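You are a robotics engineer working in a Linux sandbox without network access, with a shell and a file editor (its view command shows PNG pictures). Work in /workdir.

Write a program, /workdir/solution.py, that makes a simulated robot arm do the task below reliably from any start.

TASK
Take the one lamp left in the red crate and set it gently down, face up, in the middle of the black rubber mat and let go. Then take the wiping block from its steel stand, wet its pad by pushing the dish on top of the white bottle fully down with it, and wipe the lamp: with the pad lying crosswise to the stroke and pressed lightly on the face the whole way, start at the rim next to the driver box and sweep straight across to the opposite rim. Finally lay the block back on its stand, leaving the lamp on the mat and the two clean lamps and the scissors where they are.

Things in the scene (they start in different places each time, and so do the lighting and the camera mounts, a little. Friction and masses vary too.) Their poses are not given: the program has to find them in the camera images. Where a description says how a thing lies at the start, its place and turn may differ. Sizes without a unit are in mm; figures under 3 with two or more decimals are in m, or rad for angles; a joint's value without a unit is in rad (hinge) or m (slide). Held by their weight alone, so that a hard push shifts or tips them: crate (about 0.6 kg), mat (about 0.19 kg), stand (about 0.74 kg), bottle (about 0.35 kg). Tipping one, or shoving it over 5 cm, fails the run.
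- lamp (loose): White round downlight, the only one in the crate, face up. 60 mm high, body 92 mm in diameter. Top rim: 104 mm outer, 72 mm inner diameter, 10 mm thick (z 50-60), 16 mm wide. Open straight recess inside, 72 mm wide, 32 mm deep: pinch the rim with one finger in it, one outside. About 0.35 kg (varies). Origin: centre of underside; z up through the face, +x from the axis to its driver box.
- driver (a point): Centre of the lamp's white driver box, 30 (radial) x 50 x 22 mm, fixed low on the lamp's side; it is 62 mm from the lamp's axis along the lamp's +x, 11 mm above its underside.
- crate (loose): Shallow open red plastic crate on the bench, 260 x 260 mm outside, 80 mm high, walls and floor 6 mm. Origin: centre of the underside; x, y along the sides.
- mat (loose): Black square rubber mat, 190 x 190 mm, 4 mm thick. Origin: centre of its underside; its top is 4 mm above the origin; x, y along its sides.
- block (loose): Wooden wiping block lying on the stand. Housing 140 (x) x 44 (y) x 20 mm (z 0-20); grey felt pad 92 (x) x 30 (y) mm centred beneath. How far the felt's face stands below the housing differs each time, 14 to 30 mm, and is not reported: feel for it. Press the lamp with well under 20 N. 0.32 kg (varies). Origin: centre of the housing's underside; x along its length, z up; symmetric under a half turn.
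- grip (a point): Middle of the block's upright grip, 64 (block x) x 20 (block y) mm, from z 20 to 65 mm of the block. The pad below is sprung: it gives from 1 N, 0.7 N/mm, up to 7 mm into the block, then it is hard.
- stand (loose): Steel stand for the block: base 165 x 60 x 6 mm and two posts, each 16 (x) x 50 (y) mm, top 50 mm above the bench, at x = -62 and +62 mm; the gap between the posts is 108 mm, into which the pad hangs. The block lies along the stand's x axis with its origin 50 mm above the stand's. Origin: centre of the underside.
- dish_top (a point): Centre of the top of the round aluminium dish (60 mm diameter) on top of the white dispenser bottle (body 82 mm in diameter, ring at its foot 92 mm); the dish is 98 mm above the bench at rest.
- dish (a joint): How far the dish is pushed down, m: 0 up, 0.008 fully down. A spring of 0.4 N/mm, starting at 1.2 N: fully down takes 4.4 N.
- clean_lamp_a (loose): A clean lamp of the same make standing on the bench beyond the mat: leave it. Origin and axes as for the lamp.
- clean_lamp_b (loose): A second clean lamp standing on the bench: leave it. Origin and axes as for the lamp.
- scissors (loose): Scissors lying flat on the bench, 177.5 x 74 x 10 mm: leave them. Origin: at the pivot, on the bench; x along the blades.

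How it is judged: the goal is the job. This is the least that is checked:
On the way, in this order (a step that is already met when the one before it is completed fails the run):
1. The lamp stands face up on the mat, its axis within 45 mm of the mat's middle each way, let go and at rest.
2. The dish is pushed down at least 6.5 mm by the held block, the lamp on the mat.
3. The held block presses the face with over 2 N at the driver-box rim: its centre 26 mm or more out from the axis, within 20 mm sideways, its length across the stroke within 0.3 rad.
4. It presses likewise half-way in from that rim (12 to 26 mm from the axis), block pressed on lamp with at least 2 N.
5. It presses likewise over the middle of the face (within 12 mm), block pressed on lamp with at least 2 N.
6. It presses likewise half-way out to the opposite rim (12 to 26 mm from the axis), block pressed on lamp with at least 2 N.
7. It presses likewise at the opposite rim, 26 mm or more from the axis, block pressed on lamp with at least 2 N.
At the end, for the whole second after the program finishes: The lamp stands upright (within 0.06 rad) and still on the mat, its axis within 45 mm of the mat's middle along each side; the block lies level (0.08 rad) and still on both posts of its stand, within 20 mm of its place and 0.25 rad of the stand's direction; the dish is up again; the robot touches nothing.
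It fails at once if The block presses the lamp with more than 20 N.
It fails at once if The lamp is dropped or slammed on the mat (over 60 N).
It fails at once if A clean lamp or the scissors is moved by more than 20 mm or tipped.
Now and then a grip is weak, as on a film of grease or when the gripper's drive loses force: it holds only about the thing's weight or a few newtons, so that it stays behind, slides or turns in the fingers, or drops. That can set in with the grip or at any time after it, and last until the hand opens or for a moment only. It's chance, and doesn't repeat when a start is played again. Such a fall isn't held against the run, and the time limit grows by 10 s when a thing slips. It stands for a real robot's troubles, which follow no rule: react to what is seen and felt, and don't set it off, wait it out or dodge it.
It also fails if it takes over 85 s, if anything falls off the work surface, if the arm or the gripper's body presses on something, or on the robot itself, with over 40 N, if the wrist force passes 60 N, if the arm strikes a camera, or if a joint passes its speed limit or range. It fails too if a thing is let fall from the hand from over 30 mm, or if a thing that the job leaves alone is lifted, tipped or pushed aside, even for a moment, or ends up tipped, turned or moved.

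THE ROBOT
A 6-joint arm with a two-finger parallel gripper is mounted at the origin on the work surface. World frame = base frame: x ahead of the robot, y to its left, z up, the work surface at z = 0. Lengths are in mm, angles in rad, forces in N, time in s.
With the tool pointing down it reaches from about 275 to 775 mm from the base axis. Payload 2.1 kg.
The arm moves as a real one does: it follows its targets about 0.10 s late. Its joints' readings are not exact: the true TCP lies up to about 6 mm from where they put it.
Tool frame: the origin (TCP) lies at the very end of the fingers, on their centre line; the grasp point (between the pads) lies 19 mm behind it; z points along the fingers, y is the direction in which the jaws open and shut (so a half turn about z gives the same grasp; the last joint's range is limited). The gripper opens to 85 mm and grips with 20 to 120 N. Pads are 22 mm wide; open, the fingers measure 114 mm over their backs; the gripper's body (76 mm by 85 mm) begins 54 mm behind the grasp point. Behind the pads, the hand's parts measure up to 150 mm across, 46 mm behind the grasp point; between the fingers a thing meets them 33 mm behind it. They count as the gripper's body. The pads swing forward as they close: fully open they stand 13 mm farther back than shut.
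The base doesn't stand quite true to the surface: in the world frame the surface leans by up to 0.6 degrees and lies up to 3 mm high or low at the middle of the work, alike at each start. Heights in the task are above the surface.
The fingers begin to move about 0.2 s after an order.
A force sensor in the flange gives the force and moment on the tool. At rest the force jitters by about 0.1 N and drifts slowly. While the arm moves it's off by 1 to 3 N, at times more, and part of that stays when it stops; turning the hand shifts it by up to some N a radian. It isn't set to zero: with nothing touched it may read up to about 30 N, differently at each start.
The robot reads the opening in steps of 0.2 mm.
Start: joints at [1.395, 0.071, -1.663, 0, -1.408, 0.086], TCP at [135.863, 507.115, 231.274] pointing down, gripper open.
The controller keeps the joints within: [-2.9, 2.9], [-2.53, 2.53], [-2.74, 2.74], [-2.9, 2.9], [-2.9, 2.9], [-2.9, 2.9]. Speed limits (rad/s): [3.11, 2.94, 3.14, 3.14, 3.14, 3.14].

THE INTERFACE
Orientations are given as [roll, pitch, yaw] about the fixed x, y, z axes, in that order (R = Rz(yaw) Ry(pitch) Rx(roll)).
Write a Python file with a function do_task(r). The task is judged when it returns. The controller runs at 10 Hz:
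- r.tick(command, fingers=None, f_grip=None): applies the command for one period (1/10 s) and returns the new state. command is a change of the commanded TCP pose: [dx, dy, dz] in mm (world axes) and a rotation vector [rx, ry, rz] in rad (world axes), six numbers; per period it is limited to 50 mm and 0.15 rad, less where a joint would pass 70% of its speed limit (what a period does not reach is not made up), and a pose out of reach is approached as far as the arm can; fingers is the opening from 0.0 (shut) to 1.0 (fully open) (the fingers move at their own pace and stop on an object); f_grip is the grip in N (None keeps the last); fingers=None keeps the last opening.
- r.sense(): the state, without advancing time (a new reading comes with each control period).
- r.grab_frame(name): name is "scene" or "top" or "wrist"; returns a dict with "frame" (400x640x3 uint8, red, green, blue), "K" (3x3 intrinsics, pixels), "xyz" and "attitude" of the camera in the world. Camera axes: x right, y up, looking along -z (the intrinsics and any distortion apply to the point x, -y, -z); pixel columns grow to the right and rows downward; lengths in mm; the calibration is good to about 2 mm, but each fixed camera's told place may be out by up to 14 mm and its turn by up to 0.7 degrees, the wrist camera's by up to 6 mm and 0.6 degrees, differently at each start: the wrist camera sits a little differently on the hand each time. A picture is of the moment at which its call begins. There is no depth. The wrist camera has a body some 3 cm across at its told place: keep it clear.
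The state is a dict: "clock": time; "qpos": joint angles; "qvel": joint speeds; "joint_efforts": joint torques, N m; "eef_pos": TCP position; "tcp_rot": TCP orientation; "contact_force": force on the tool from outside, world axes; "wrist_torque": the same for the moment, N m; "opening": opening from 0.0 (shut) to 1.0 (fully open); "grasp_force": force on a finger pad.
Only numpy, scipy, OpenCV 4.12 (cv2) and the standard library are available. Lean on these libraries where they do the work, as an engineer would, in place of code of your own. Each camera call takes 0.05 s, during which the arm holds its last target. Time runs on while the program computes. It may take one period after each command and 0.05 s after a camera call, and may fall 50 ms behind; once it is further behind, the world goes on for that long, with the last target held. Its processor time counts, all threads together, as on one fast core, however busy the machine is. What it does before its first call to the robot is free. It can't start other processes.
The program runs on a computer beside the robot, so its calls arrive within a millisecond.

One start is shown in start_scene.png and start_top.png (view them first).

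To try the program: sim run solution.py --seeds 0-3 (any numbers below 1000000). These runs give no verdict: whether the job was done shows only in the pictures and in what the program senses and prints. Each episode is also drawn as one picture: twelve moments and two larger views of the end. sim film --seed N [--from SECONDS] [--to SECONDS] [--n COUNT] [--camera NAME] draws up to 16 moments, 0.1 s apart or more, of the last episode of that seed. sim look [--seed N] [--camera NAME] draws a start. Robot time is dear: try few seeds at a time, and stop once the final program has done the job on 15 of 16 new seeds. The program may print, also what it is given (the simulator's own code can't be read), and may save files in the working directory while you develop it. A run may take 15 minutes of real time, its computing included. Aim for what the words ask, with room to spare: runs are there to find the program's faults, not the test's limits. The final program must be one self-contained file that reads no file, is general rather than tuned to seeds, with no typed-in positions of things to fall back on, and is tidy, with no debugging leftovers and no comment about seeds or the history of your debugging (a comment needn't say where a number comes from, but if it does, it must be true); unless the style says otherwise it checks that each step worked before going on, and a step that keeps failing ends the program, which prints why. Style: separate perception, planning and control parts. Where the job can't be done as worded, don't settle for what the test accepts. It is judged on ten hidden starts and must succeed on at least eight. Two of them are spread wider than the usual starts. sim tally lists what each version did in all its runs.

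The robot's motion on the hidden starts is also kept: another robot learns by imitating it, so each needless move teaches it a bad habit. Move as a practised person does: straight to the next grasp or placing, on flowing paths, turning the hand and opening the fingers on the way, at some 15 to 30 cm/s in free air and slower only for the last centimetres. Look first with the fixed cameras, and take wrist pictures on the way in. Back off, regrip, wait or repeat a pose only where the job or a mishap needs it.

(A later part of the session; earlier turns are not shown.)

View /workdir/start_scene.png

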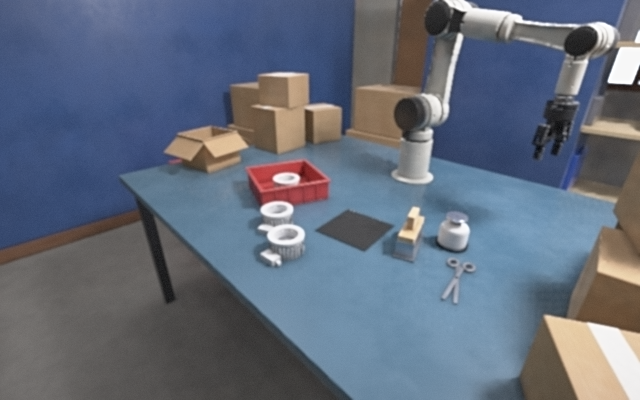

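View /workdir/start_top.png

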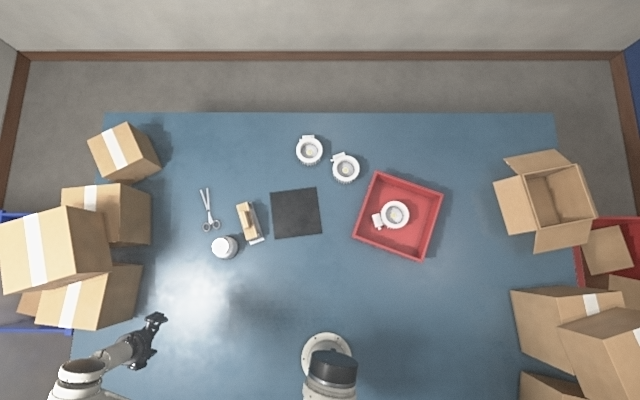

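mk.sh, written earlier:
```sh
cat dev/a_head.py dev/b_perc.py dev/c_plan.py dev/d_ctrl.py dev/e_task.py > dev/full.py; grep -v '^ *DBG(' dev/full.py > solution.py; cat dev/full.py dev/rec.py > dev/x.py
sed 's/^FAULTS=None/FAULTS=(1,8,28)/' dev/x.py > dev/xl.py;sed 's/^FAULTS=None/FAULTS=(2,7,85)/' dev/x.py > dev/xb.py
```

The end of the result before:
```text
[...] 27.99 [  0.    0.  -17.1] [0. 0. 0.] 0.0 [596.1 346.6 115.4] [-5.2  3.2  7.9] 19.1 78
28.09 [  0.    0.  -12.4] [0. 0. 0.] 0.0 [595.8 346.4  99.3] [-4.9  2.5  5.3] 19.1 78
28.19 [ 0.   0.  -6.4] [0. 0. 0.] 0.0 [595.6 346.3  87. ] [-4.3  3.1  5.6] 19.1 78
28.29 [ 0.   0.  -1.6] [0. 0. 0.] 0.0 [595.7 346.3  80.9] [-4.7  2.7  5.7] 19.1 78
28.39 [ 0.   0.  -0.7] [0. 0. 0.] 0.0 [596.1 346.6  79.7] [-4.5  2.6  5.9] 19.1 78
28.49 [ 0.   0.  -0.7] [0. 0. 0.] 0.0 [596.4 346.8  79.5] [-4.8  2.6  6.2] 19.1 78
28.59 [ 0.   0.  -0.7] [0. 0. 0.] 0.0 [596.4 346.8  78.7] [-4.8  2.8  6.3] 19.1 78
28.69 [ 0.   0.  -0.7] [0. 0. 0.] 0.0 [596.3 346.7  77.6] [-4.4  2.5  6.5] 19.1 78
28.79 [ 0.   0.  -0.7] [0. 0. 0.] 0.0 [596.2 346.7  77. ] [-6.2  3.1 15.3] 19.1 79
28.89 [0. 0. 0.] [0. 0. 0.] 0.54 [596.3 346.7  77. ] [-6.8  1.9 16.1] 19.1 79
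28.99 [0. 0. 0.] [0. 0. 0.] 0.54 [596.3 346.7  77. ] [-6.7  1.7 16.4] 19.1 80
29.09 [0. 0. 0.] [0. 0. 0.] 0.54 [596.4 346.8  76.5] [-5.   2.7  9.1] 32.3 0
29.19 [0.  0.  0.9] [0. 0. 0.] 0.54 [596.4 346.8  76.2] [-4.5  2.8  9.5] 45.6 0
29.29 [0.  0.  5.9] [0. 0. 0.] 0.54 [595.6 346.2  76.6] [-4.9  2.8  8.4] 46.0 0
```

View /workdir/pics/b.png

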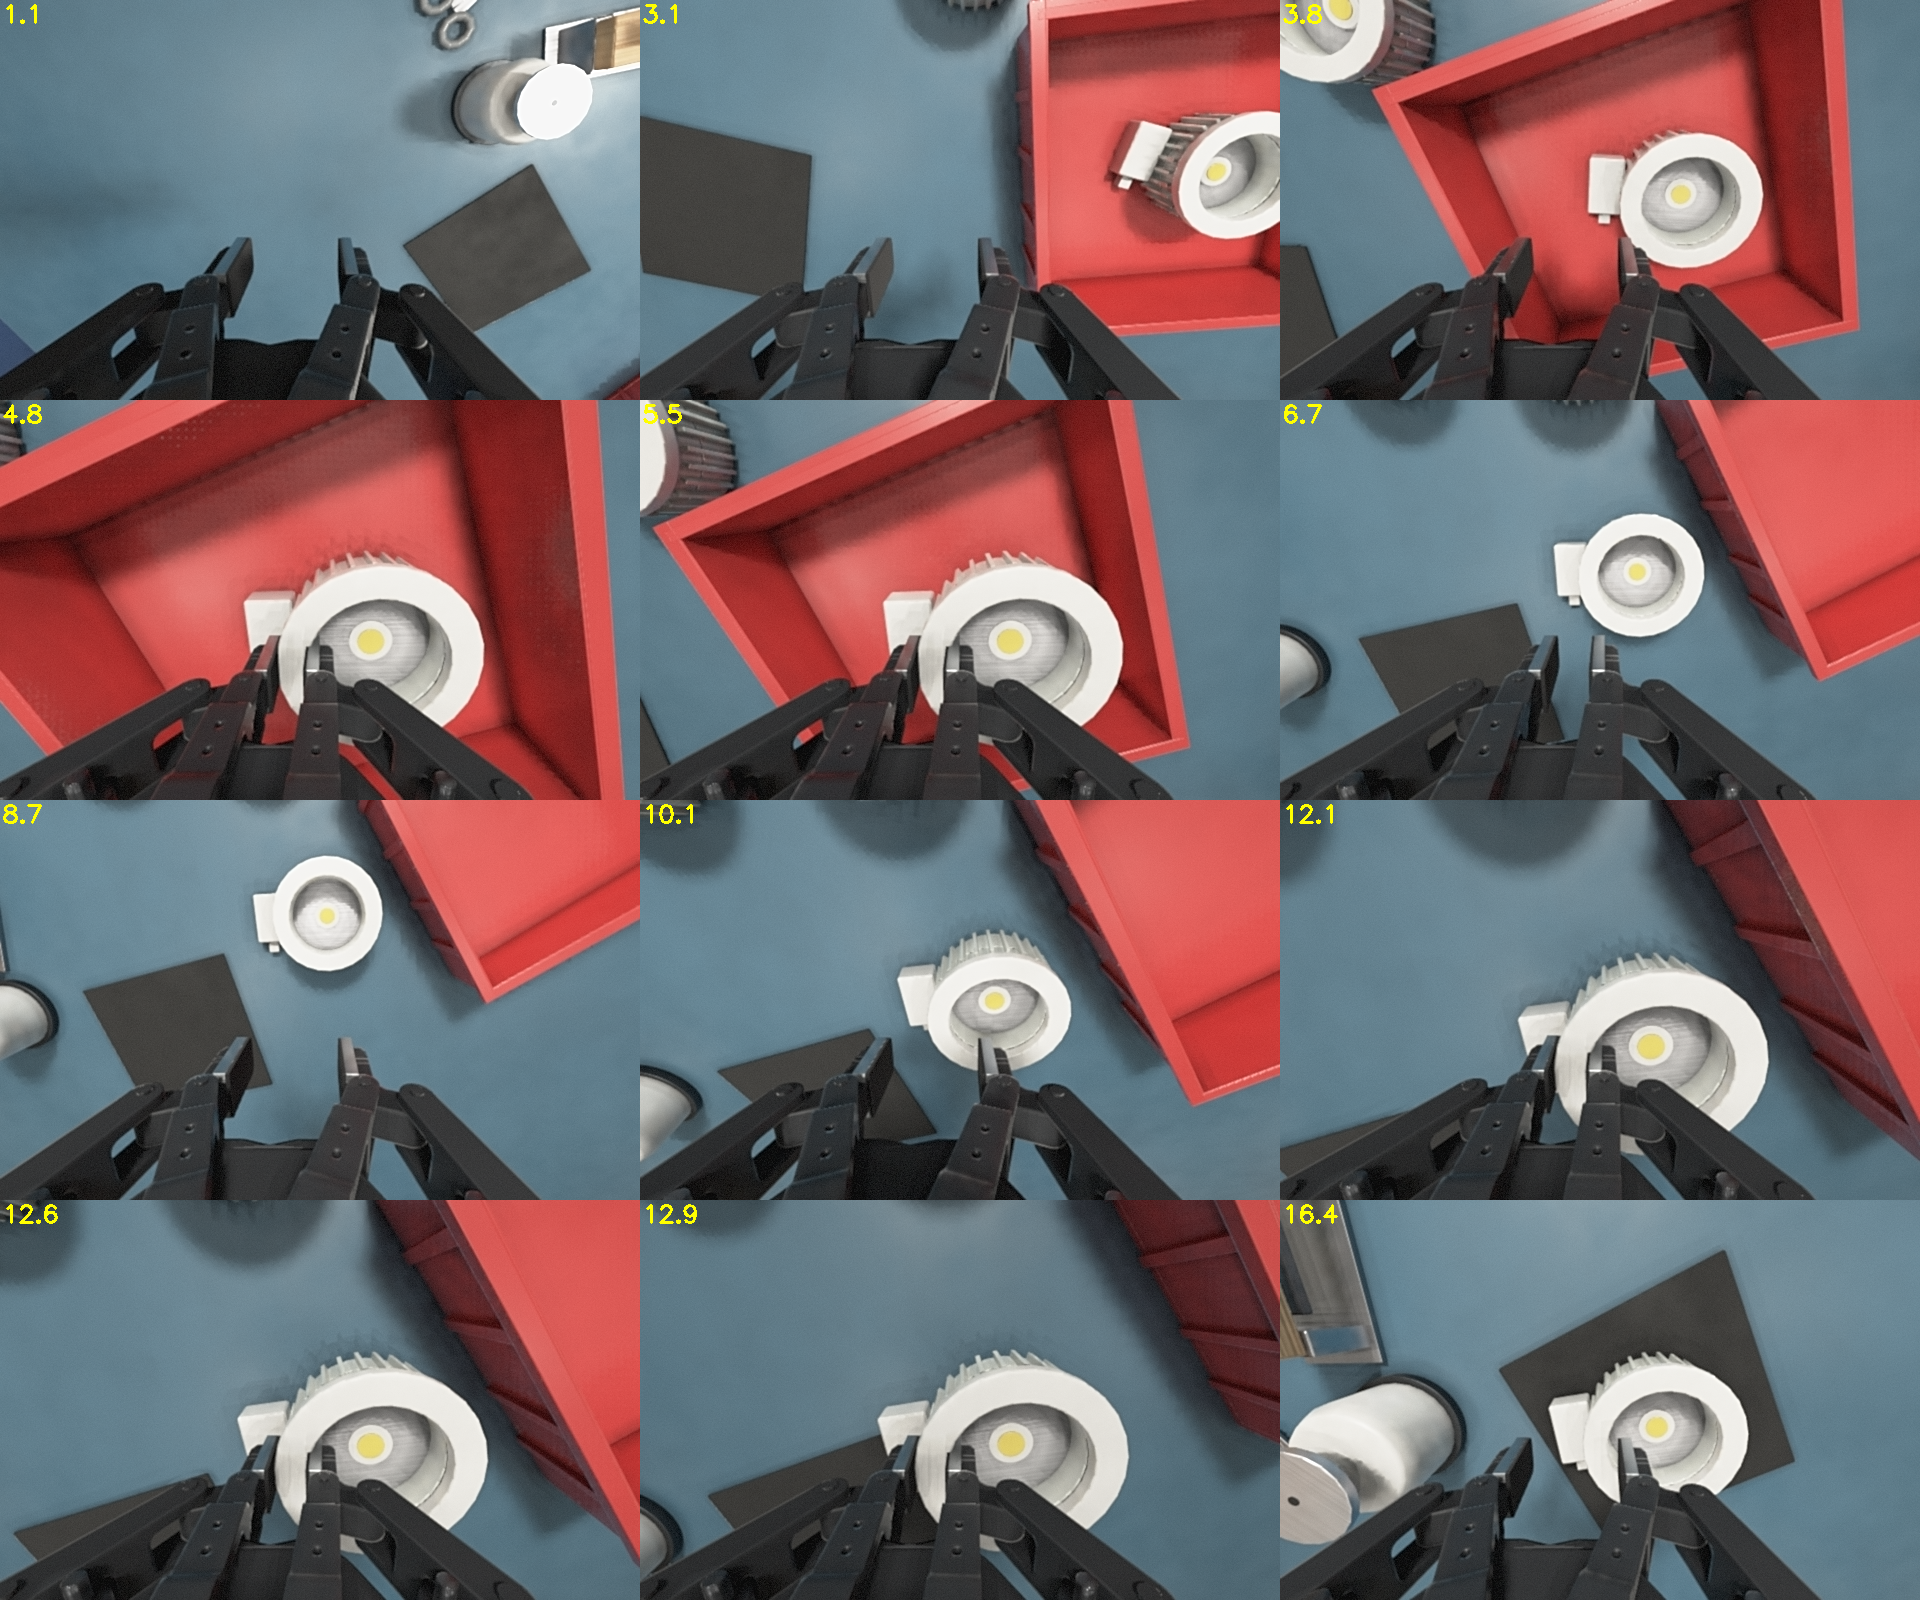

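```bash
cd /workdir && cat > /tmp/t.py <<'E'
exec(open('dev/lib.py').read())
d,W=wrists('data/r_1799220175333.pkl');ims=[]
for v in W:
    t=v.s['clock']
    if 16.6<t<18.5 or t>29.5:
        best=max((fit_pose(v,BLOCK,search_shift(v,BLOCK,make_pose((594,346,58),y),15),LEVEL) for y in np.arange(0,3.14,.15)),key=lambda f:f[1])
        print(t,best[0][:3,3],yaw_of(best[0]),best[1],v.sees(HOUSING,best[0],BLOCK_ENDS), fit_pose(v,BLOCK_EDGES,best[0],LEVEL,(3,2))[0][:3,3])
        im=big(v,3);draw(im,v,BLOCK,best[0],3);c=v.project(best[0][None,:3,3])[0].astype(int)*3
        im=np.pad(im,((400,400),(400,400),(0,0)));ims.append(im[c[1]:c[1]+800,c[0]+150:c[0]+650])
sheet(ims,4,'pics/a.png')
E
python3 /tmp/t.py
```

View /workdir/pics/a.png

```text
16.7417 [594.4 347.7  56.8] 2.9087867153588425 0.8791208791208791 [False  True] [594.4 347.9  55.9]
17.1917 [596.3 346.8  48.3] 2.899277001139741 0.8350515463917526 [ True  True] [596.  345.4  50.9]
18.2417 [594.5 344.9  60.3] 2.8998467336130296 0.86 [ True False] [594.9 344.   60.3]
29.8917 [594.  344.3  59.3] -0.24274353972288926 0.8421052631578947 [False  True] [594.6 343.9  59.6]
```

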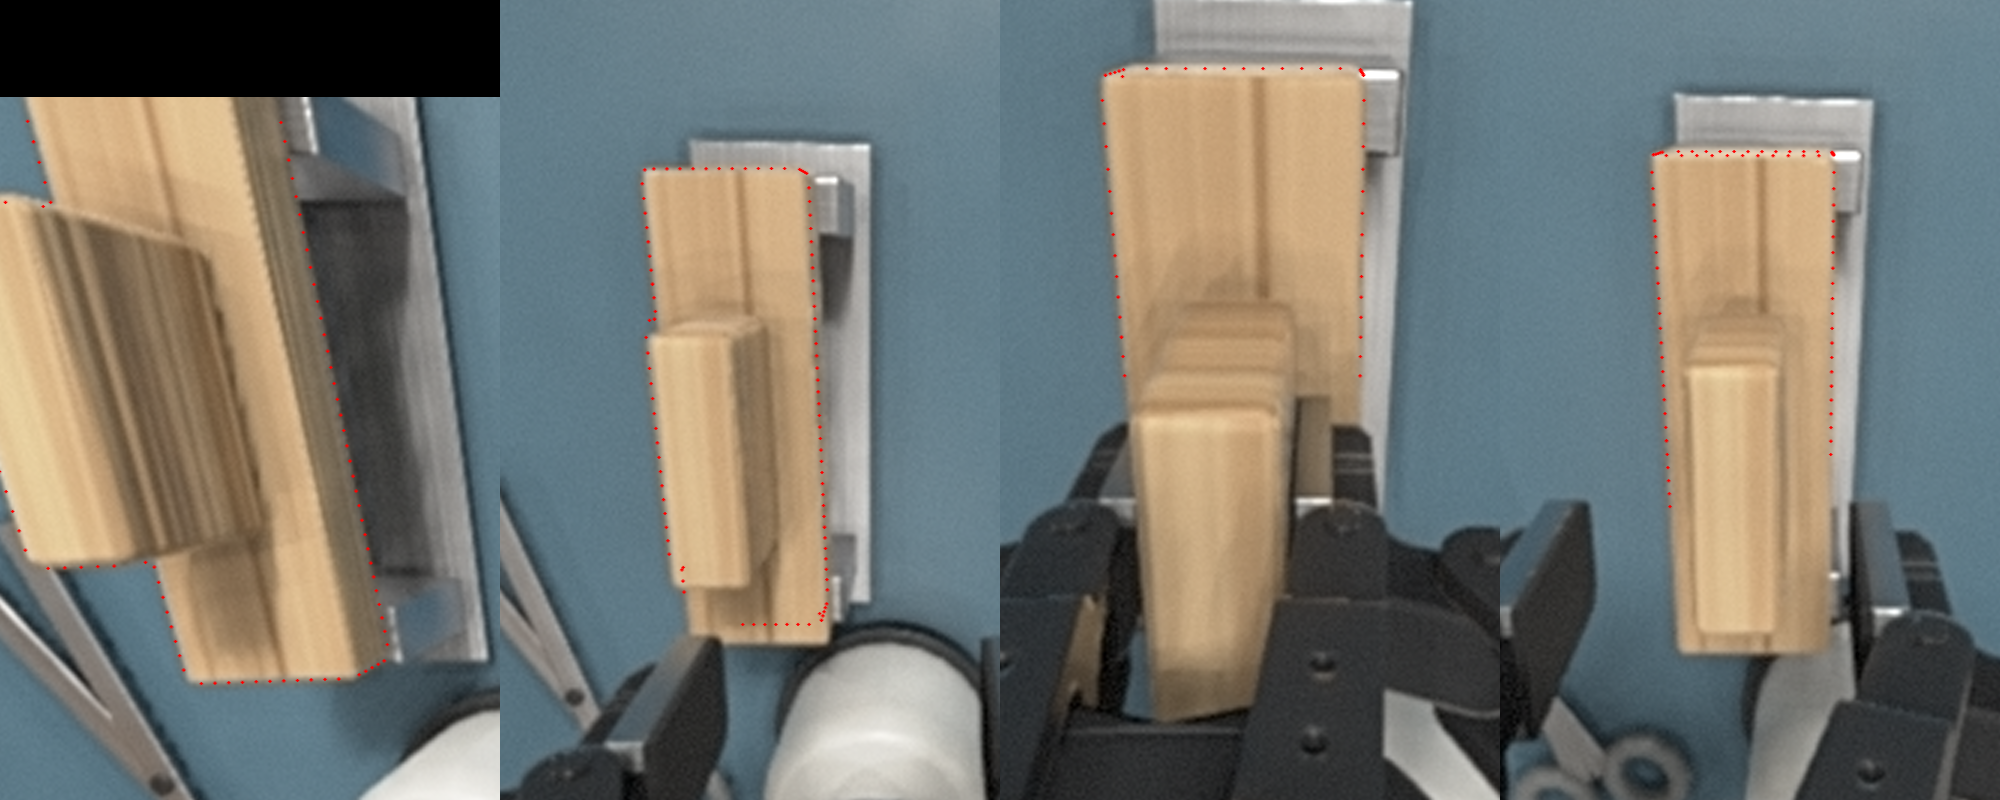

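```bash
cd /workdir && cat > /tmp/e15.py <<'E'
from ed import Ed
e=Ed('b_perc.py')
e.between('''        if thing is self.block and upright and not view.sees''','''        if support < 0.45:''','''        if thing is self.block and upright:
            # The block's outline tells its direction well, its distance only if both ends show.
            higher = pose[2, 3] - thing.position[2]
            trusted = np.clip(higher, -2, 3) if view.sees(HOUSING, pose, BLOCK_ENDS).all() else 0
            sight = pose[:3, 3] + [0, 0, 20] - view.eye
            pose = make_pose(sight * (trusted - higher) / sight[2]) @ pose
''')
e.r('''    return pose if support > 0.58 else None
''','''    if tilt_of(pose) < 0.5:
        # Seen along its axis, the rim hardly shows a lean: upright is likelier if it fits as well.
        face = transform(pose, (0, 0, LAMP_HEIGHT))
        upright, fit = fit_pose(view, WHOLE_LAMP, make_pose(face - [0, 0, LAMP_HEIGHT]), LEVEL)
        if fit > max(support - 0.04, 0.58):
            return upright
    return pose if support > 0.58 else None
''')
e=Ed('c_plan.py')
e.r("35.0, 27.0","35.0, 29.0")
e=Ed('d_ctrl.py')
e.r('''        if self.held_gap is not None:
            self.watch_grip(abs(self.state["grasp_force"] - squeeze))

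    def watch_grip(self, jolt):
''','''        self.jolted = (abs(self.state["grasp_force"] - squeeze) > 10
                       and self.time > self.left_contact - PERIOD)
        if self.held_gap is not None:
            self.watch_grip()

    def watch_grip(self):
''')
e.between('''        if jolt > 10 and not self.slipped''','''        weak = ''','''        self.slipped |= self.jolted
''')
e.r('''        self.held_gap, self.weak_ticks, self.wary, self.slipped = None, 0, False, False
''','''        self.held_gap, self.weak_ticks = None, 0
        self.wary = self.jolted = self.slipped = False
''')
e.r('''                return True
        return False
''','''                return True
            if self.jolted and self.to_go[2] < -4:
                raise Mishap("the grip faltered on the way down")
        return False
''')
E
PYTHONPATH=dev python3 /tmp/e15.py && sh dev/mk.sh; grep -n "def find_fallen_lamp" -A52 dev/full.py | tail -24; cat > /tmp/t.py <<'E'
exec(open('dev/lib.py').read())
def DBG(*a):pass
for f in ['data/r_1799220175333.pkl']+glob.glob('data/b4/r_*.pkl')+glob.glob('data/b6/r_*11[4-9]*.pkl')+glob.glob('data/b6/r_*122533.pkl'):
    d,W=wrists(f)
    for v in W:
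        if abs(v.tool[2,3]-200)<4 and np.abs(v.s['qvel']).max()<.05:
            p=find_fallen_lamp(v,v.tool[:3,3]+35*v.tool[:3,0],[])
            print(f[-10:],round(v.s['clock'],1),None if p is None else (p[:3,3],round(tilt_of(p)*57)))
E
python3 /tmp/t.py
```

```text
606-        leans = [tilt * heading(2 * np.pi * k / n) for tilt, n in rings for k in range(n)]
607-        guesses = sorted((matched(*option) for option in product(leans, (38, 62, 90))),
608-                         key=lambda guess: -guess[1])
609-        pose, support = best([(pose, support)] + [fitted(guess) for guess, _ in guesses[:10]])
610-    if support < 0.8:
611-        face = pose @ make_pose((0, 0, LAMP_HEIGHT))
612-        nudged = [make_pose(nearer * (view.eye - face[:3, 3])) @ face
613-                  @ pose_from_angles((0, 0, 0), 0.2 * heading(k * np.pi / 3))
614-                  @ make_pose((0, 0, -LAMP_HEIGHT))
615-                  for k, nearer in product(range(6), (-0.03, 0.03))]
616-        pose, support = best([(pose, support)] + [fitted(start) for start in nudged])
617-    DBG("lamp fit", support)
618-    if tilt_of(pose) < 0.5:
619-        # Seen along its axis, the rim hardly shows a lean: upright is likelier if it fits as well.
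620-        face = transform(pose, (0, 0, LAMP_HEIGHT))
621-        upright, fit = fit_pose(view, WHOLE_LAMP, make_pose(face - [0, 0, LAMP_HEIGHT]), LEVEL)
622-        if fit > max(support - 0.04, 0.58):
623-            return upright
624-    return pose if support > 0.58 else None
625-
626-
627-def wood_blob(view, near):
628-    """Mask of the block-sized patch of wood nearest to `near`, or None."""
629-    wood = cv2.morphologyEx(is_wood(view.image).astype(np.uint8), cv2.MORPH_OPEN, np.ones((3, 3)))
175333.pkl 8.7 (array([542.6, -61.5,  11.9]), 0)
298101.pkl 7.6 (array([ 539.9, -263.1,   12.8]), 0)
303117.pkl 7.8 (array([ 558. , -172.9,   12.9]), 0)
303117.pkl 7.9 (array([ 558.2, -174.6,   12.3]), 2)
342064.pkl 7.6 (array([ 628.3, -269.2,   13. ]), 0)
302344.pkl 8.7 (array([522.6,   1.9,   8.7]), 0)
240835.pkl 8.4 (array([464.1, -85.1,  44.1]), 49)
240835.pkl 8.9 (array([463.8, -85.2,  43.2]), 49)
240835.pkl 10.0 (array([450.1, -83.4,   9.2]), 48)
240835.pkl 11.4 None
114806.pkl 10.9 (array([373.1, 150.6,   3.3]), 0)
122533.pkl 11.2 (array([422.8,  63.4,   6. ]), 0)
```

```bash
cd /workdir && mv data/r_*.pkl data/b7/; sed 's/^FAULTS=None/FAULTS=(1,23,25)/' dev/x.py > dev/xl.py; sim run dev/xl.py --seeds 42,37 2>&1 | grep -v " track"
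```

```text
seed 42: ran (25.52 s, 0.07 s of it while the program computed)
  peaks (forces smoothed over 0.04 s; joint_speed as a share of its limit): {'wrist_N': 13.95, 'joint_speed': 0.45}
  printed:
         6.7 INJECT (1, 23, 4, 3.0)
      7.0 s  lamp: the grip faltered on the way down
      7.5 s  lamp: it left the fingers
         9.4 lamp fit 0.88
         9.4 found [513.3 -41.4  10.1] 0.00 1.00
      9.4 s  the lamp is on the mat
     15.3 s  the dish is pushed home: it and the pad gave 15 mm; the pad stands out 21 mm
         18.2 driver 41.18 -20.30 1.41
         18.2 squeeze 4.64 11.20
     20.0 s  the lamp is wiped with 3.7 to 4.5 N
     24.2 s  the block is back on its stand
    /workdir/data/r_1799220344200.pkl
seed 37: ran (30.0 s, 0.05 s of it while the program computed)
  peaks (forces smoothed over 0.04 s; joint_speed as a share of its limit): {'wrist_N': 12.92, 'joint_speed': 0.28}
  printed:
         6.6 INJECT (1, 23, 4, 5.0)
      6.9 s  lamp: the grip faltered on the way down
      7.3 s  lamp: it left the fingers
         9.3 lamp fit 0.94
         9.3 found [443.  -84.8   9.1] 2.07 1.00
     13.8 s  the lamp is on the mat
     19.8 s  the dish is pushed home: it and the pad gave 16 mm; the pad stands out 12 mm
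         23.4 driver 46.43 -8.05 -1.71
         23.4 squeeze 5.93 12.64
     25.1 s  the lamp is wiped with 3.5 to 4.6 N
     28.6 s  the block is back on its stand
    /workdir/data/r_1799220358915.pkl
seed 37 drawn, picture: /workdir/pics/film_99_37.png
seed 42 drawn, picture: /workdir/pics/film_99_42.png
2 run
```

```bash
cd /workdir && grep -c DBG solution.py; awk 'length>100' solution.py; sim run solution.py --seeds 200-203 2>&1
```

```text
0
seed 200: ran (23.71 s, 0.16 s of it while the program computed)
  peaks (forces smoothed over 0.04 s; joint_speed as a share of its limit): {'wrist_N': 12.32, 'joint_speed': 0.27}
  printed:
      9.6 s  the lamp is on the mat
     14.9 s  the dish is pushed home: it and the pad gave 17 mm; the pad stands out 20 mm
     19.2 s  the lamp is wiped with 3.4 to 4.4 N
     22.4 s  the block is back on its stand
seed 201: ran (22.17 s, 0.12 s of it while the program computed)
  peaks (forces smoothed over 0.04 s; joint_speed as a share of its limit): {'wrist_N': 12.12, 'joint_speed': 0.34}
  printed:
      8.5 s  the lamp is on the mat
     13.2 s  the dish is pushed home: it and the pad gave 14 mm; the pad stands out 25 mm
     17.7 s  the lamp is wiped with 3.5 to 4.5 N
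     20.8 s  the block is back on its stand
seed 202: ran (24.21 s, 0.06 s of it while the program computed)
  peaks (forces smoothed over 0.04 s; joint_speed as a share of its limit): {'wrist_N': 12.82, 'joint_speed': 0.28}
  printed:
      8.7 s  the lamp is on the mat
     14.1 s  the dish is pushed home: it and the pad gave 16 mm; the pad stands out 16 mm
     19.1 s  the lamp is wiped with 3.1 to 4.4 N
     22.9 s  the block is back on its stand
seed 203: ran (23.1 s, 0.05 s of it while the program computed)
  peaks (forces smoothed over 0.04 s; joint_speed as a share of its limit): {'wrist_N': 12.67, 'joint_speed': 0.48}
  printed:
      8.1 s  the lamp is on the mat
     13.2 s  the dish is pushed home: it and the pad gave 15 mm; the pad stands out 26 mm
     17.8 s  the lamp is wiped with 3.4 to 4.7 N
     21.8 s  the block is back on its stand
seed 200 drawn, picture: /workdir/pics/film_103_200.png
seed 201 drawn, picture: /workdir/pics/film_103_201.png
seed 202 drawn, picture: /workdir/pics/film_103_202.png
seed 203 drawn, picture: /workdir/pics/film_103_203.png
4 run
```

```bash
cd /workdir && cat > dev/chk.py <<'E'
import sys,subprocess,glob,os,cv2,numpy as np
rows=[]
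for a in sys.argv[1:]:
    s,t=a.split(':');t=float(t)
    f=max(glob.glob(f'pics/film_*_{s}.png'),key=os.path.getmtime);im=cv2.imread(f)[675:]
    o=subprocess.run(f'sim film --seed {s} --from {t-1.8:.1f} --to {t:.1f} --n 3 --camera wrist',shell=True,capture_output=True,text=True).stdout.split()[-1]
    w=cv2.imread(o);h=300
    r=np.hstack([cv2.resize(x,(int(x.shape[1]*h/x.shape[0]),h),interpolation=cv2.INTER_AREA) for x in (w,im)]);cv2.putText(r,s,(5,60),0,1,(0,255,255),2);rows.append(r);print(w.shape)
cv2.imwrite('pics/a.png',np.vstack(rows))
E
python3 dev/chk.py 200:19.2 201:17.7 202:19.1 203:17.8
```

View /workdir/pics/a.png

```text
(900, 1200, 3)
(900, 1200, 3)
(900, 1200, 3)
(900, 1200, 3)
```

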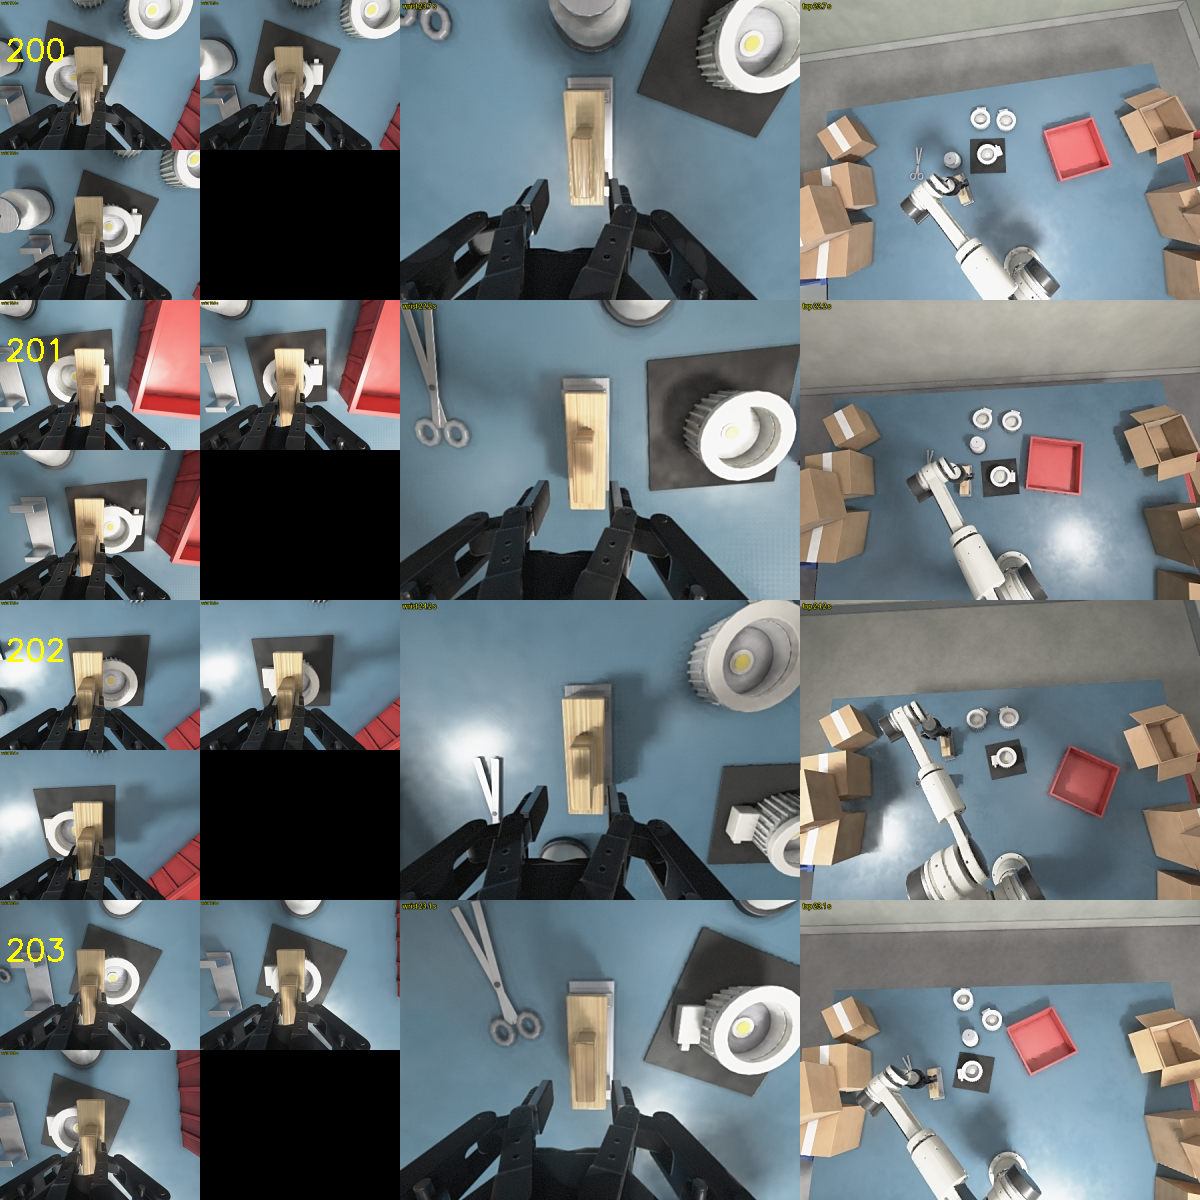

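```bash
cd /workdir && sim run solution.py --seeds 204-209 2>&1 | grep -v drawn
```

```text
seed 204: ran (22.01 s, 0.06 s of it while the program computed)
  peaks (forces smoothed over 0.04 s; joint_speed as a share of its limit): {'wrist_N': 13.01, 'joint_speed': 0.26}
  printed:
      7.8 s  the lamp is on the mat
     12.9 s  the dish is pushed home: it and the pad gave 16 mm; the pad stands out 29 mm
     17.4 s  the lamp is wiped with 3.6 to 4.7 N
     20.7 s  the block is back on its stand
seed 205: ran (23.95 s, 0.15 s of it while the program computed)
  peaks (forces smoothed over 0.04 s; joint_speed as a share of its limit): {'wrist_N': 11.91, 'joint_speed': 0.28}
  printed:
      8.9 s  the lamp is on the mat
     13.5 s  the dish is pushed home: it and the pad gave 16 mm; the pad stands out 29 mm
     18.8 s  the lamp is wiped with 3.4 to 4.3 N
     22.6 s  the block is back on its stand
seed 206: ran (26.0 s, 0.05 s of it while the program computed)
  peaks (forces smoothed over 0.04 s; joint_speed as a share of its limit): {'wrist_N': 11.35, 'joint_speed': 0.31}
  printed:
      4.9 s  lamp: the grip gave way
      5.0 s  lamp: it left the fingers
     11.8 s  the lamp is on the mat
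     16.4 s  the dish is pushed home: it and the pad gave 17 mm; the pad stands out 25 mm
     21.1 s  the lamp is wiped with 3.4 to 4.4 N
     24.6 s  the block is back on its stand
seed 207: ran (23.09 s, 0.14 s of it while the program computed)
  peaks (forces smoothed over 0.04 s; joint_speed as a share of its limit): {'wrist_N': 11.98, 'joint_speed': 0.28}
  printed:
      8.2 s  the lamp is on the mat
     13.7 s  the dish is pushed home: it and the pad gave 12 mm; the pad stands out 16 mm
     18.5 s  the lamp is wiped with 3.5 to 4.2 N
     21.7 s  the block is back on its stand
seed 208: ran (24.85 s, 0.05 s of it while the program computed)
  peaks (forces smoothed over 0.04 s; joint_speed as a share of its limit): {'wrist_N': 12.5, 'joint_speed': 0.29}
  printed:
      8.7 s  the lamp is on the mat
     14.2 s  the dish is pushed home: it and the pad gave 16 mm; the pad stands out 26 mm
     19.3 s  the lamp is wiped with 3.7 to 4.2 N
     23.5 s  the block is back on its stand
seed 209: ran (22.11 s, 0.06 s of it while the program computed)
  peaks (forces smoothed over 0.04 s; joint_speed as a share of its limit): {'wrist_N': 13.77, 'joint_speed': 0.25}
  printed:
      8.1 s  the lamp is on the mat
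     12.7 s  the dish is pushed home: it and the pad gave 15 mm; the pad stands out 27 mm
     17.1 s  the lamp is wiped with 3.7 to 4.5 N
     20.8 s  the block is back on its stand
6 run
```

```bash
cd /workdir && python3 dev/chk.py 204:17.4 205:18.8 206:21.1 207:18.5 208:19.3 209:17.1 >/dev/null; sim film --seed 207 --from 12.4 --to 13.9 --n 9 --camera scene
```

View /workdir/pics/a.png

```bash
cd /workdir && sim run solution.py --seeds 210-215 2>&1 | grep -v drawn
```

```text
picture: /workdir/pics/part_11_207.png
```

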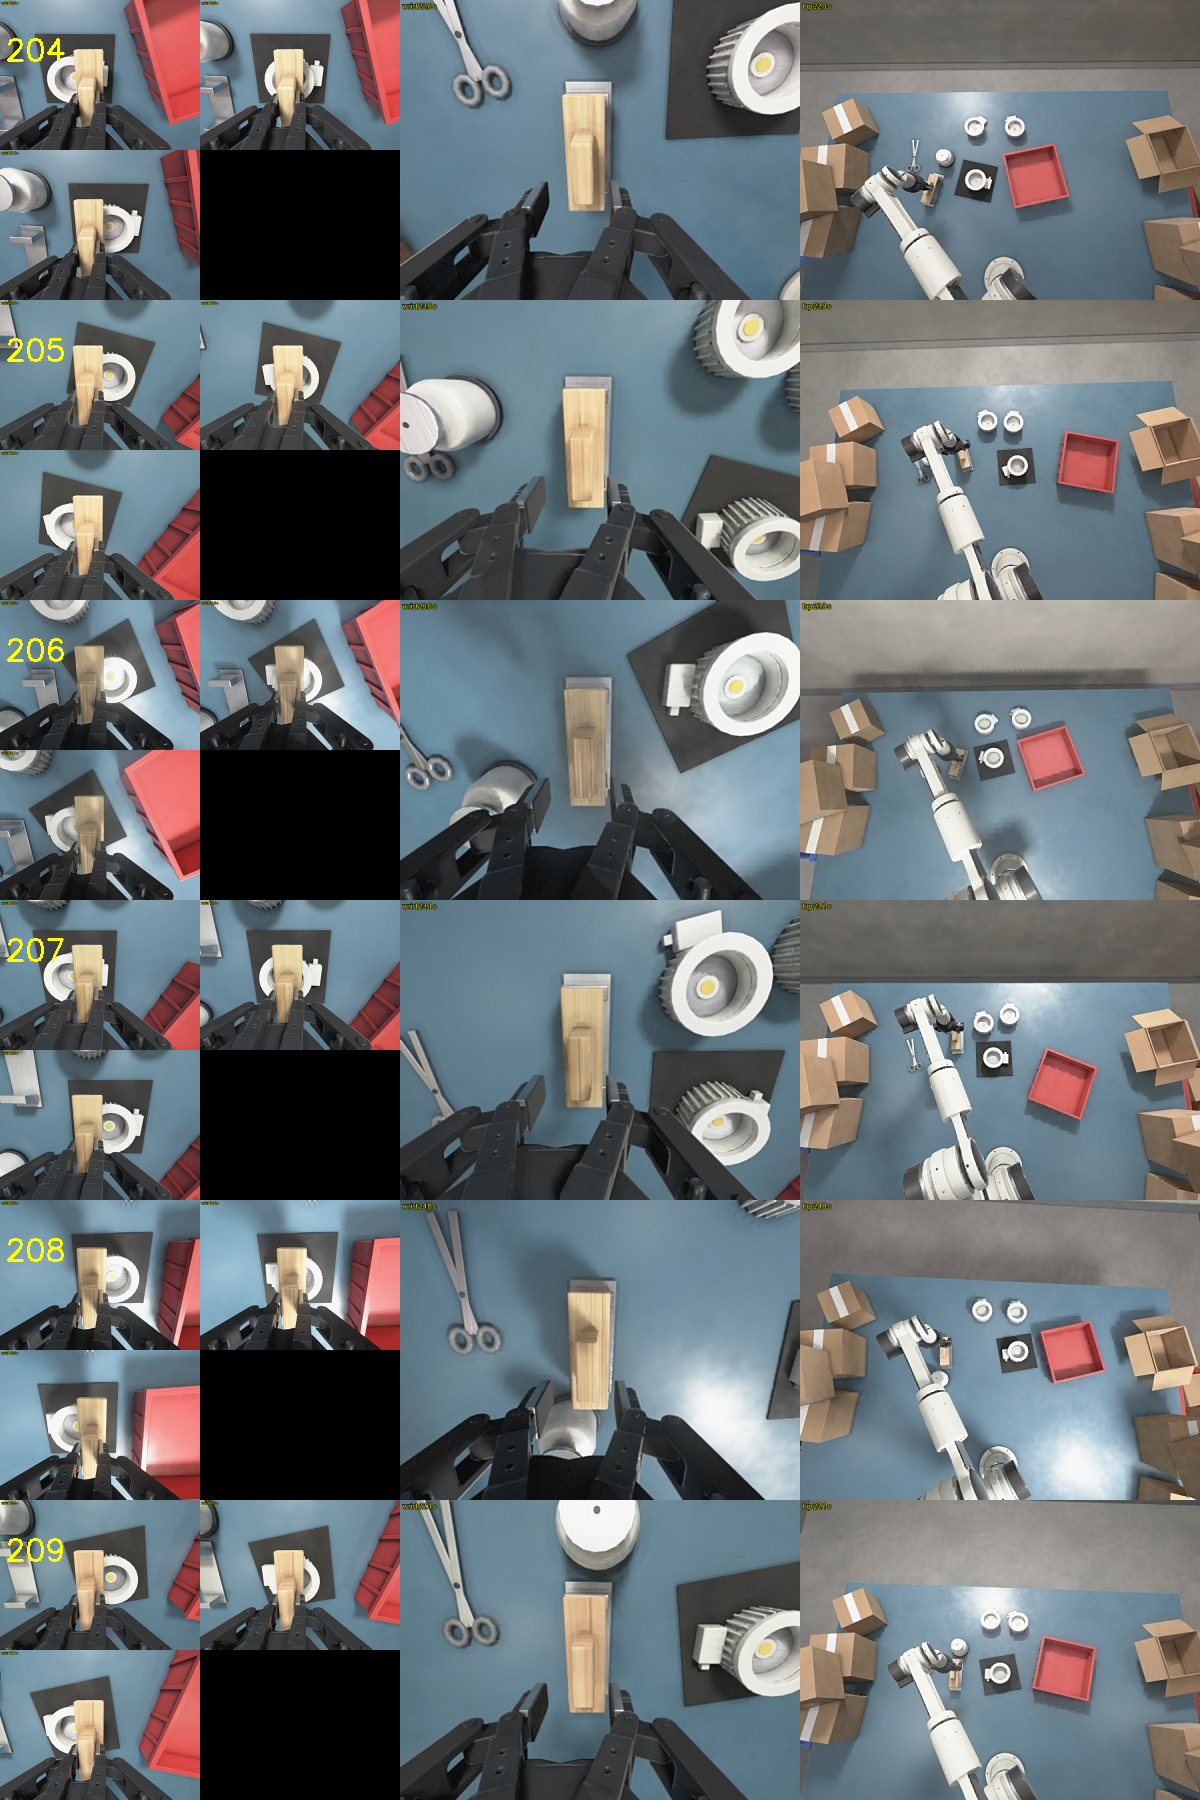

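```text
seed 210: ran (24.5 s, 0.05 s of it while the program computed)
  peaks (forces smoothed over 0.04 s; joint_speed as a share of its limit): {'wrist_N': 11.81, 'joint_speed': 0.35}
  printed:
      8.7 s  the lamp is on the mat
     13.8 s  the dish is pushed home: it and the pad gave 15 mm; the pad stands out 30 mm
     18.4 s  the lamp is wiped with 3.4 to 4.3 N
     23.1 s  the block is back on its stand
seed 211: ran (22.67 s, 0.07 s of it while the program computed)
  peaks (forces smoothed over 0.04 s; joint_speed as a share of its limit): {'wrist_N': 12.53, 'joint_speed': 0.27}
  printed:
      8.1 s  the lamp is on the mat
     13.5 s  the dish is pushed home: it and the pad gave 14 mm; the pad stands out 14 mm
     18.1 s  the lamp is wiped with 3.1 to 4.5 N
     21.3 s  the block is back on its stand
seed 212: ran (23.96 s, 0.06 s of it while the program computed)
  peaks (forces smoothed over 0.04 s; joint_speed as a share of its limit): {'wrist_N': 11.36, 'joint_speed': 0.24}
  printed:
      9.0 s  the lamp is on the mat
     14.2 s  the dish is pushed home: it and the pad gave 16 mm; the pad stands out 16 mm
     19.4 s  the lamp is wiped with 3.2 to 4.1 N
     22.6 s  the block is back on its stand
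seed 213: ran (27.22 s, 0.12 s of it while the program computed)
  peaks (forces smoothed over 0.04 s; joint_speed as a share of its limit): {'wrist_N': 12.46, 'joint_speed': 0.31}
  printed:
      5.2 s  lamp: the grip gave way
      5.3 s  lamp: it left the fingers
     12.1 s  the lamp is on the mat
     17.5 s  the dish is pushed home: it and the pad gave 14 mm; the pad stands out 15 mm
     22.6 s  the lamp is wiped with 3.5 to 4.4 N
     25.9 s  the block is back on its stand
seed 214: ran (24.26 s, 0.06 s of it while the program computed)
  peaks (forces smoothed over 0.04 s; joint_speed as a share of its limit): {'wrist_N': 11.3, 'joint_speed': 0.32}
  printed:
      9.4 s  the lamp is on the mat
     14.8 s  the dish is pushed home: it and the pad gave 18 mm; the pad stands out 17 mm
     19.4 s  the lamp is wiped with 3.6 to 4.6 N
     22.9 s  the block is back on its stand
seed 215: ran (32.56 s, 0.06 s of it while the program computed)
  peaks (forces smoothed over 0.04 s; joint_speed as a share of its limit): {'wrist_N': 12.31, 'joint_speed': 0.39}
  printed:
      8.4 s  the lamp is on the mat
     13.9 s  the dish is pushed home: it and the pad gave 15 mm; the pad stands out 13 mm
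     17.3 s  block: the grip gave way
     27.7 s  the lamp is wiped with 3.6 to 4.3 N
     31.2 s  the block is back on its stand
6 run
```

```bash
cd /workdir && python3 dev/chk.py 210:18.4 211:18.1 212:19.4 213:22.6 214:19.4 215:27.7 >/dev/null; cp $(sim film --seed 215 --from 15.6 --to 27.6 --n 16 --camera wrist | awk '{print $NF}') pics/b.png; sim tally | tail -9
```

View /workdir/pics/a.png

View /workdir/pics/b.png

```text
version 9, dev/xb.py: 6 runs, on seeds 24-29; peak wrist force 29 N, highest fall 54 mm, largest shift of a thing to be left alone 0 mm
version 10, dev/sb.py: 3 runs, on seeds 30-32; peak wrist force 67 N, highest fall 15 mm, largest shift of a thing to be left alone 0 mm
version 11, dev/sl.py: 2 runs, on seeds 33-34; peak wrist force 16 N, highest fall 12 mm, largest shift of a thing to be left alone 0 mm
version 12, dev/x.py: 4 runs, on seeds 35-37,126; peak wrist force 34 N, highest fall 0 mm, largest shift of a thing to be left alone 0 mm
version 13, dev/sb.py: 2 runs, on seeds 31-32; peak wrist force 18 N, highest fall 2 mm, largest shift of a thing to be left alone 0 mm
version 14, dev/x.py: 4 runs, on seeds 38-40,101; peak wrist force 14 N, highest fall 0 mm, largest shift of a thing to be left alone 0 mm
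version 15, dev/xl.py: 2 runs, on seeds 41-42; peak wrist force 64 N, highest fall 63 mm, largest shift of a thing to be left alone 0 mm
version 16, dev/xl.py: 2 runs, on seeds 37,42; peak wrist force 14 N, highest fall 42 mm, largest shift of a thing to be left alone 0 mm
version 17, solution.py as it stands: 16 runs, on seeds 200-215; peak wrist force 14 N, highest fall 0 mm, largest shift of a thing to be left alone 0 mm
```

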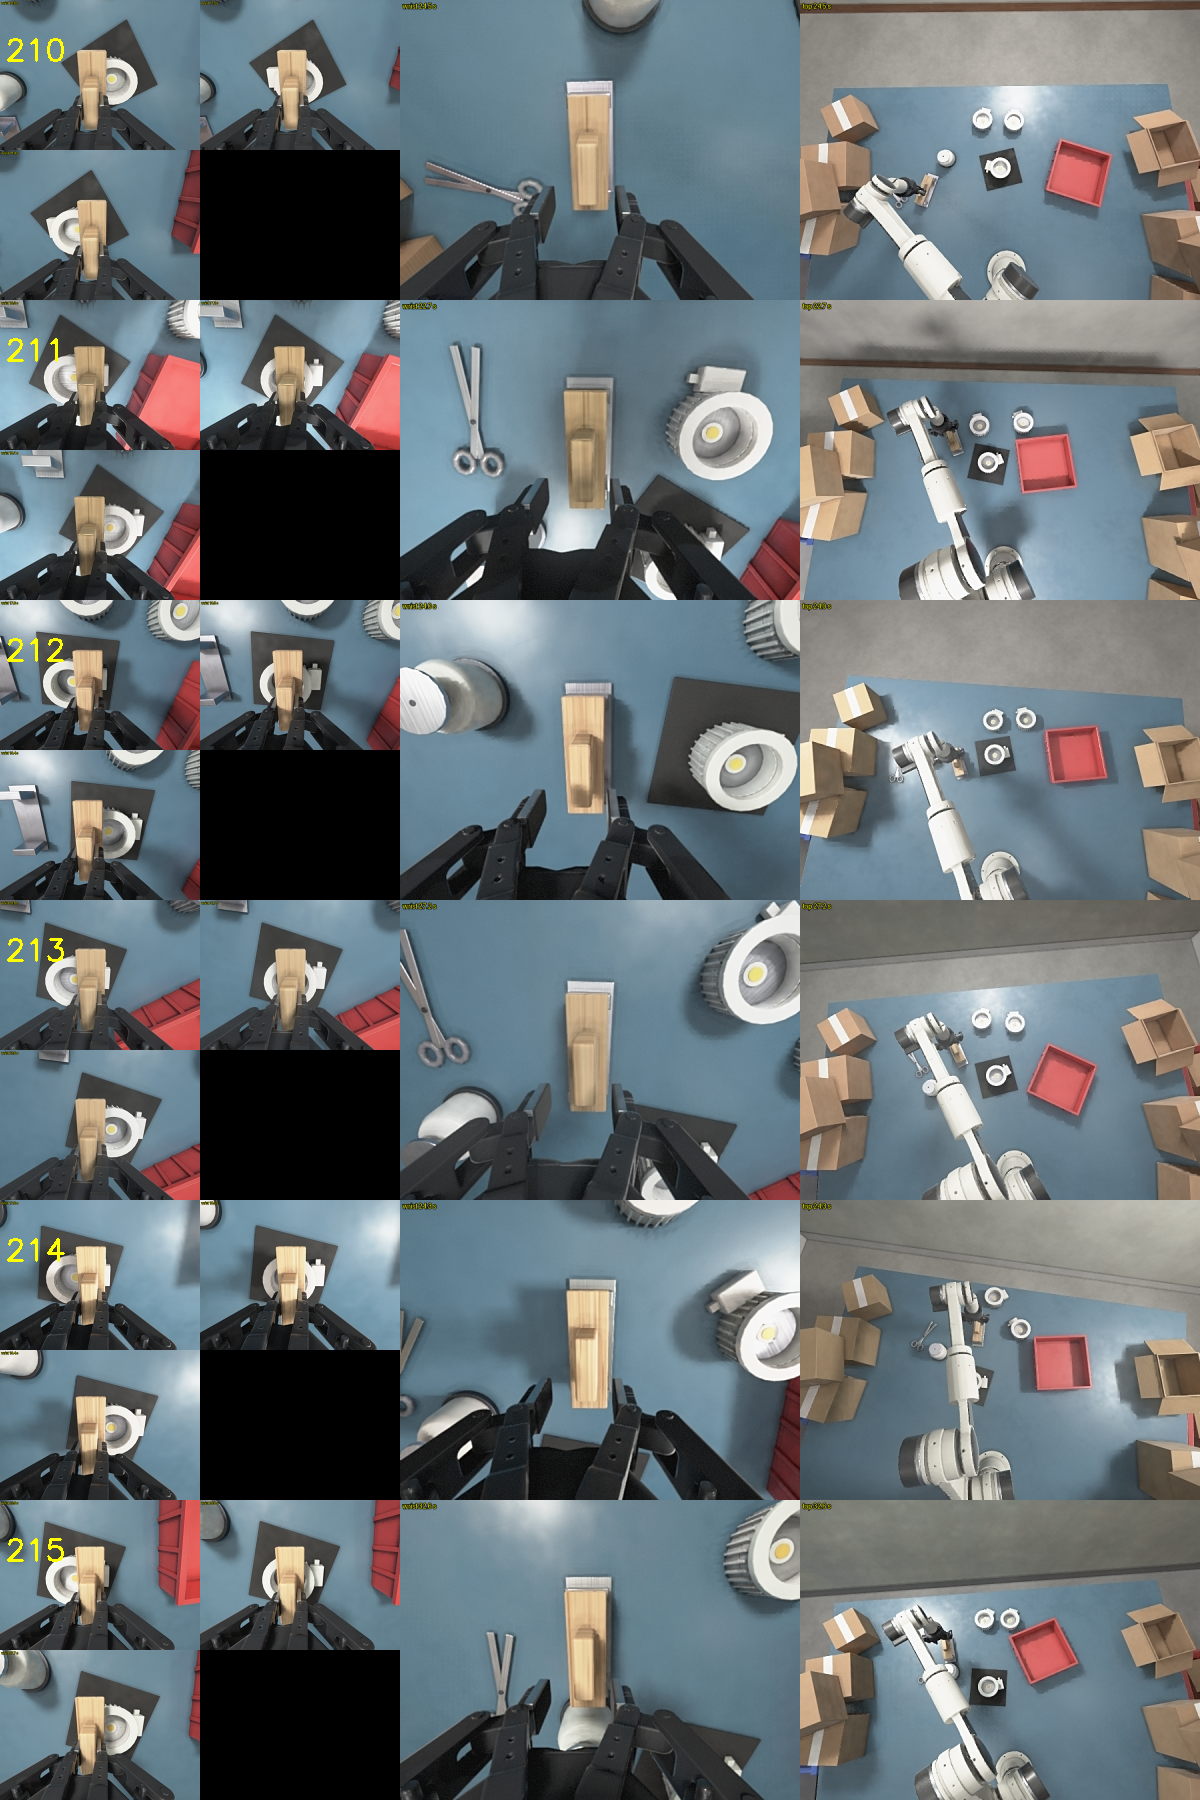

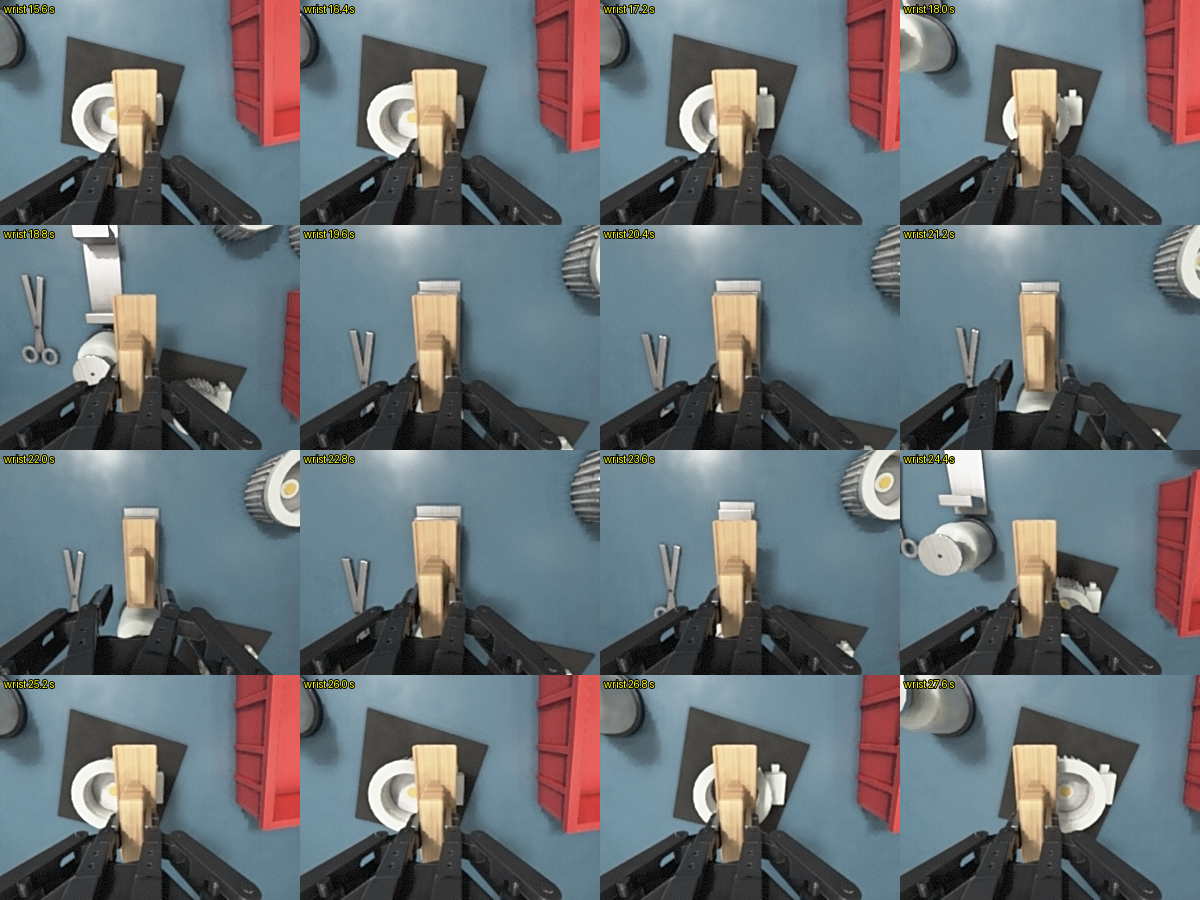

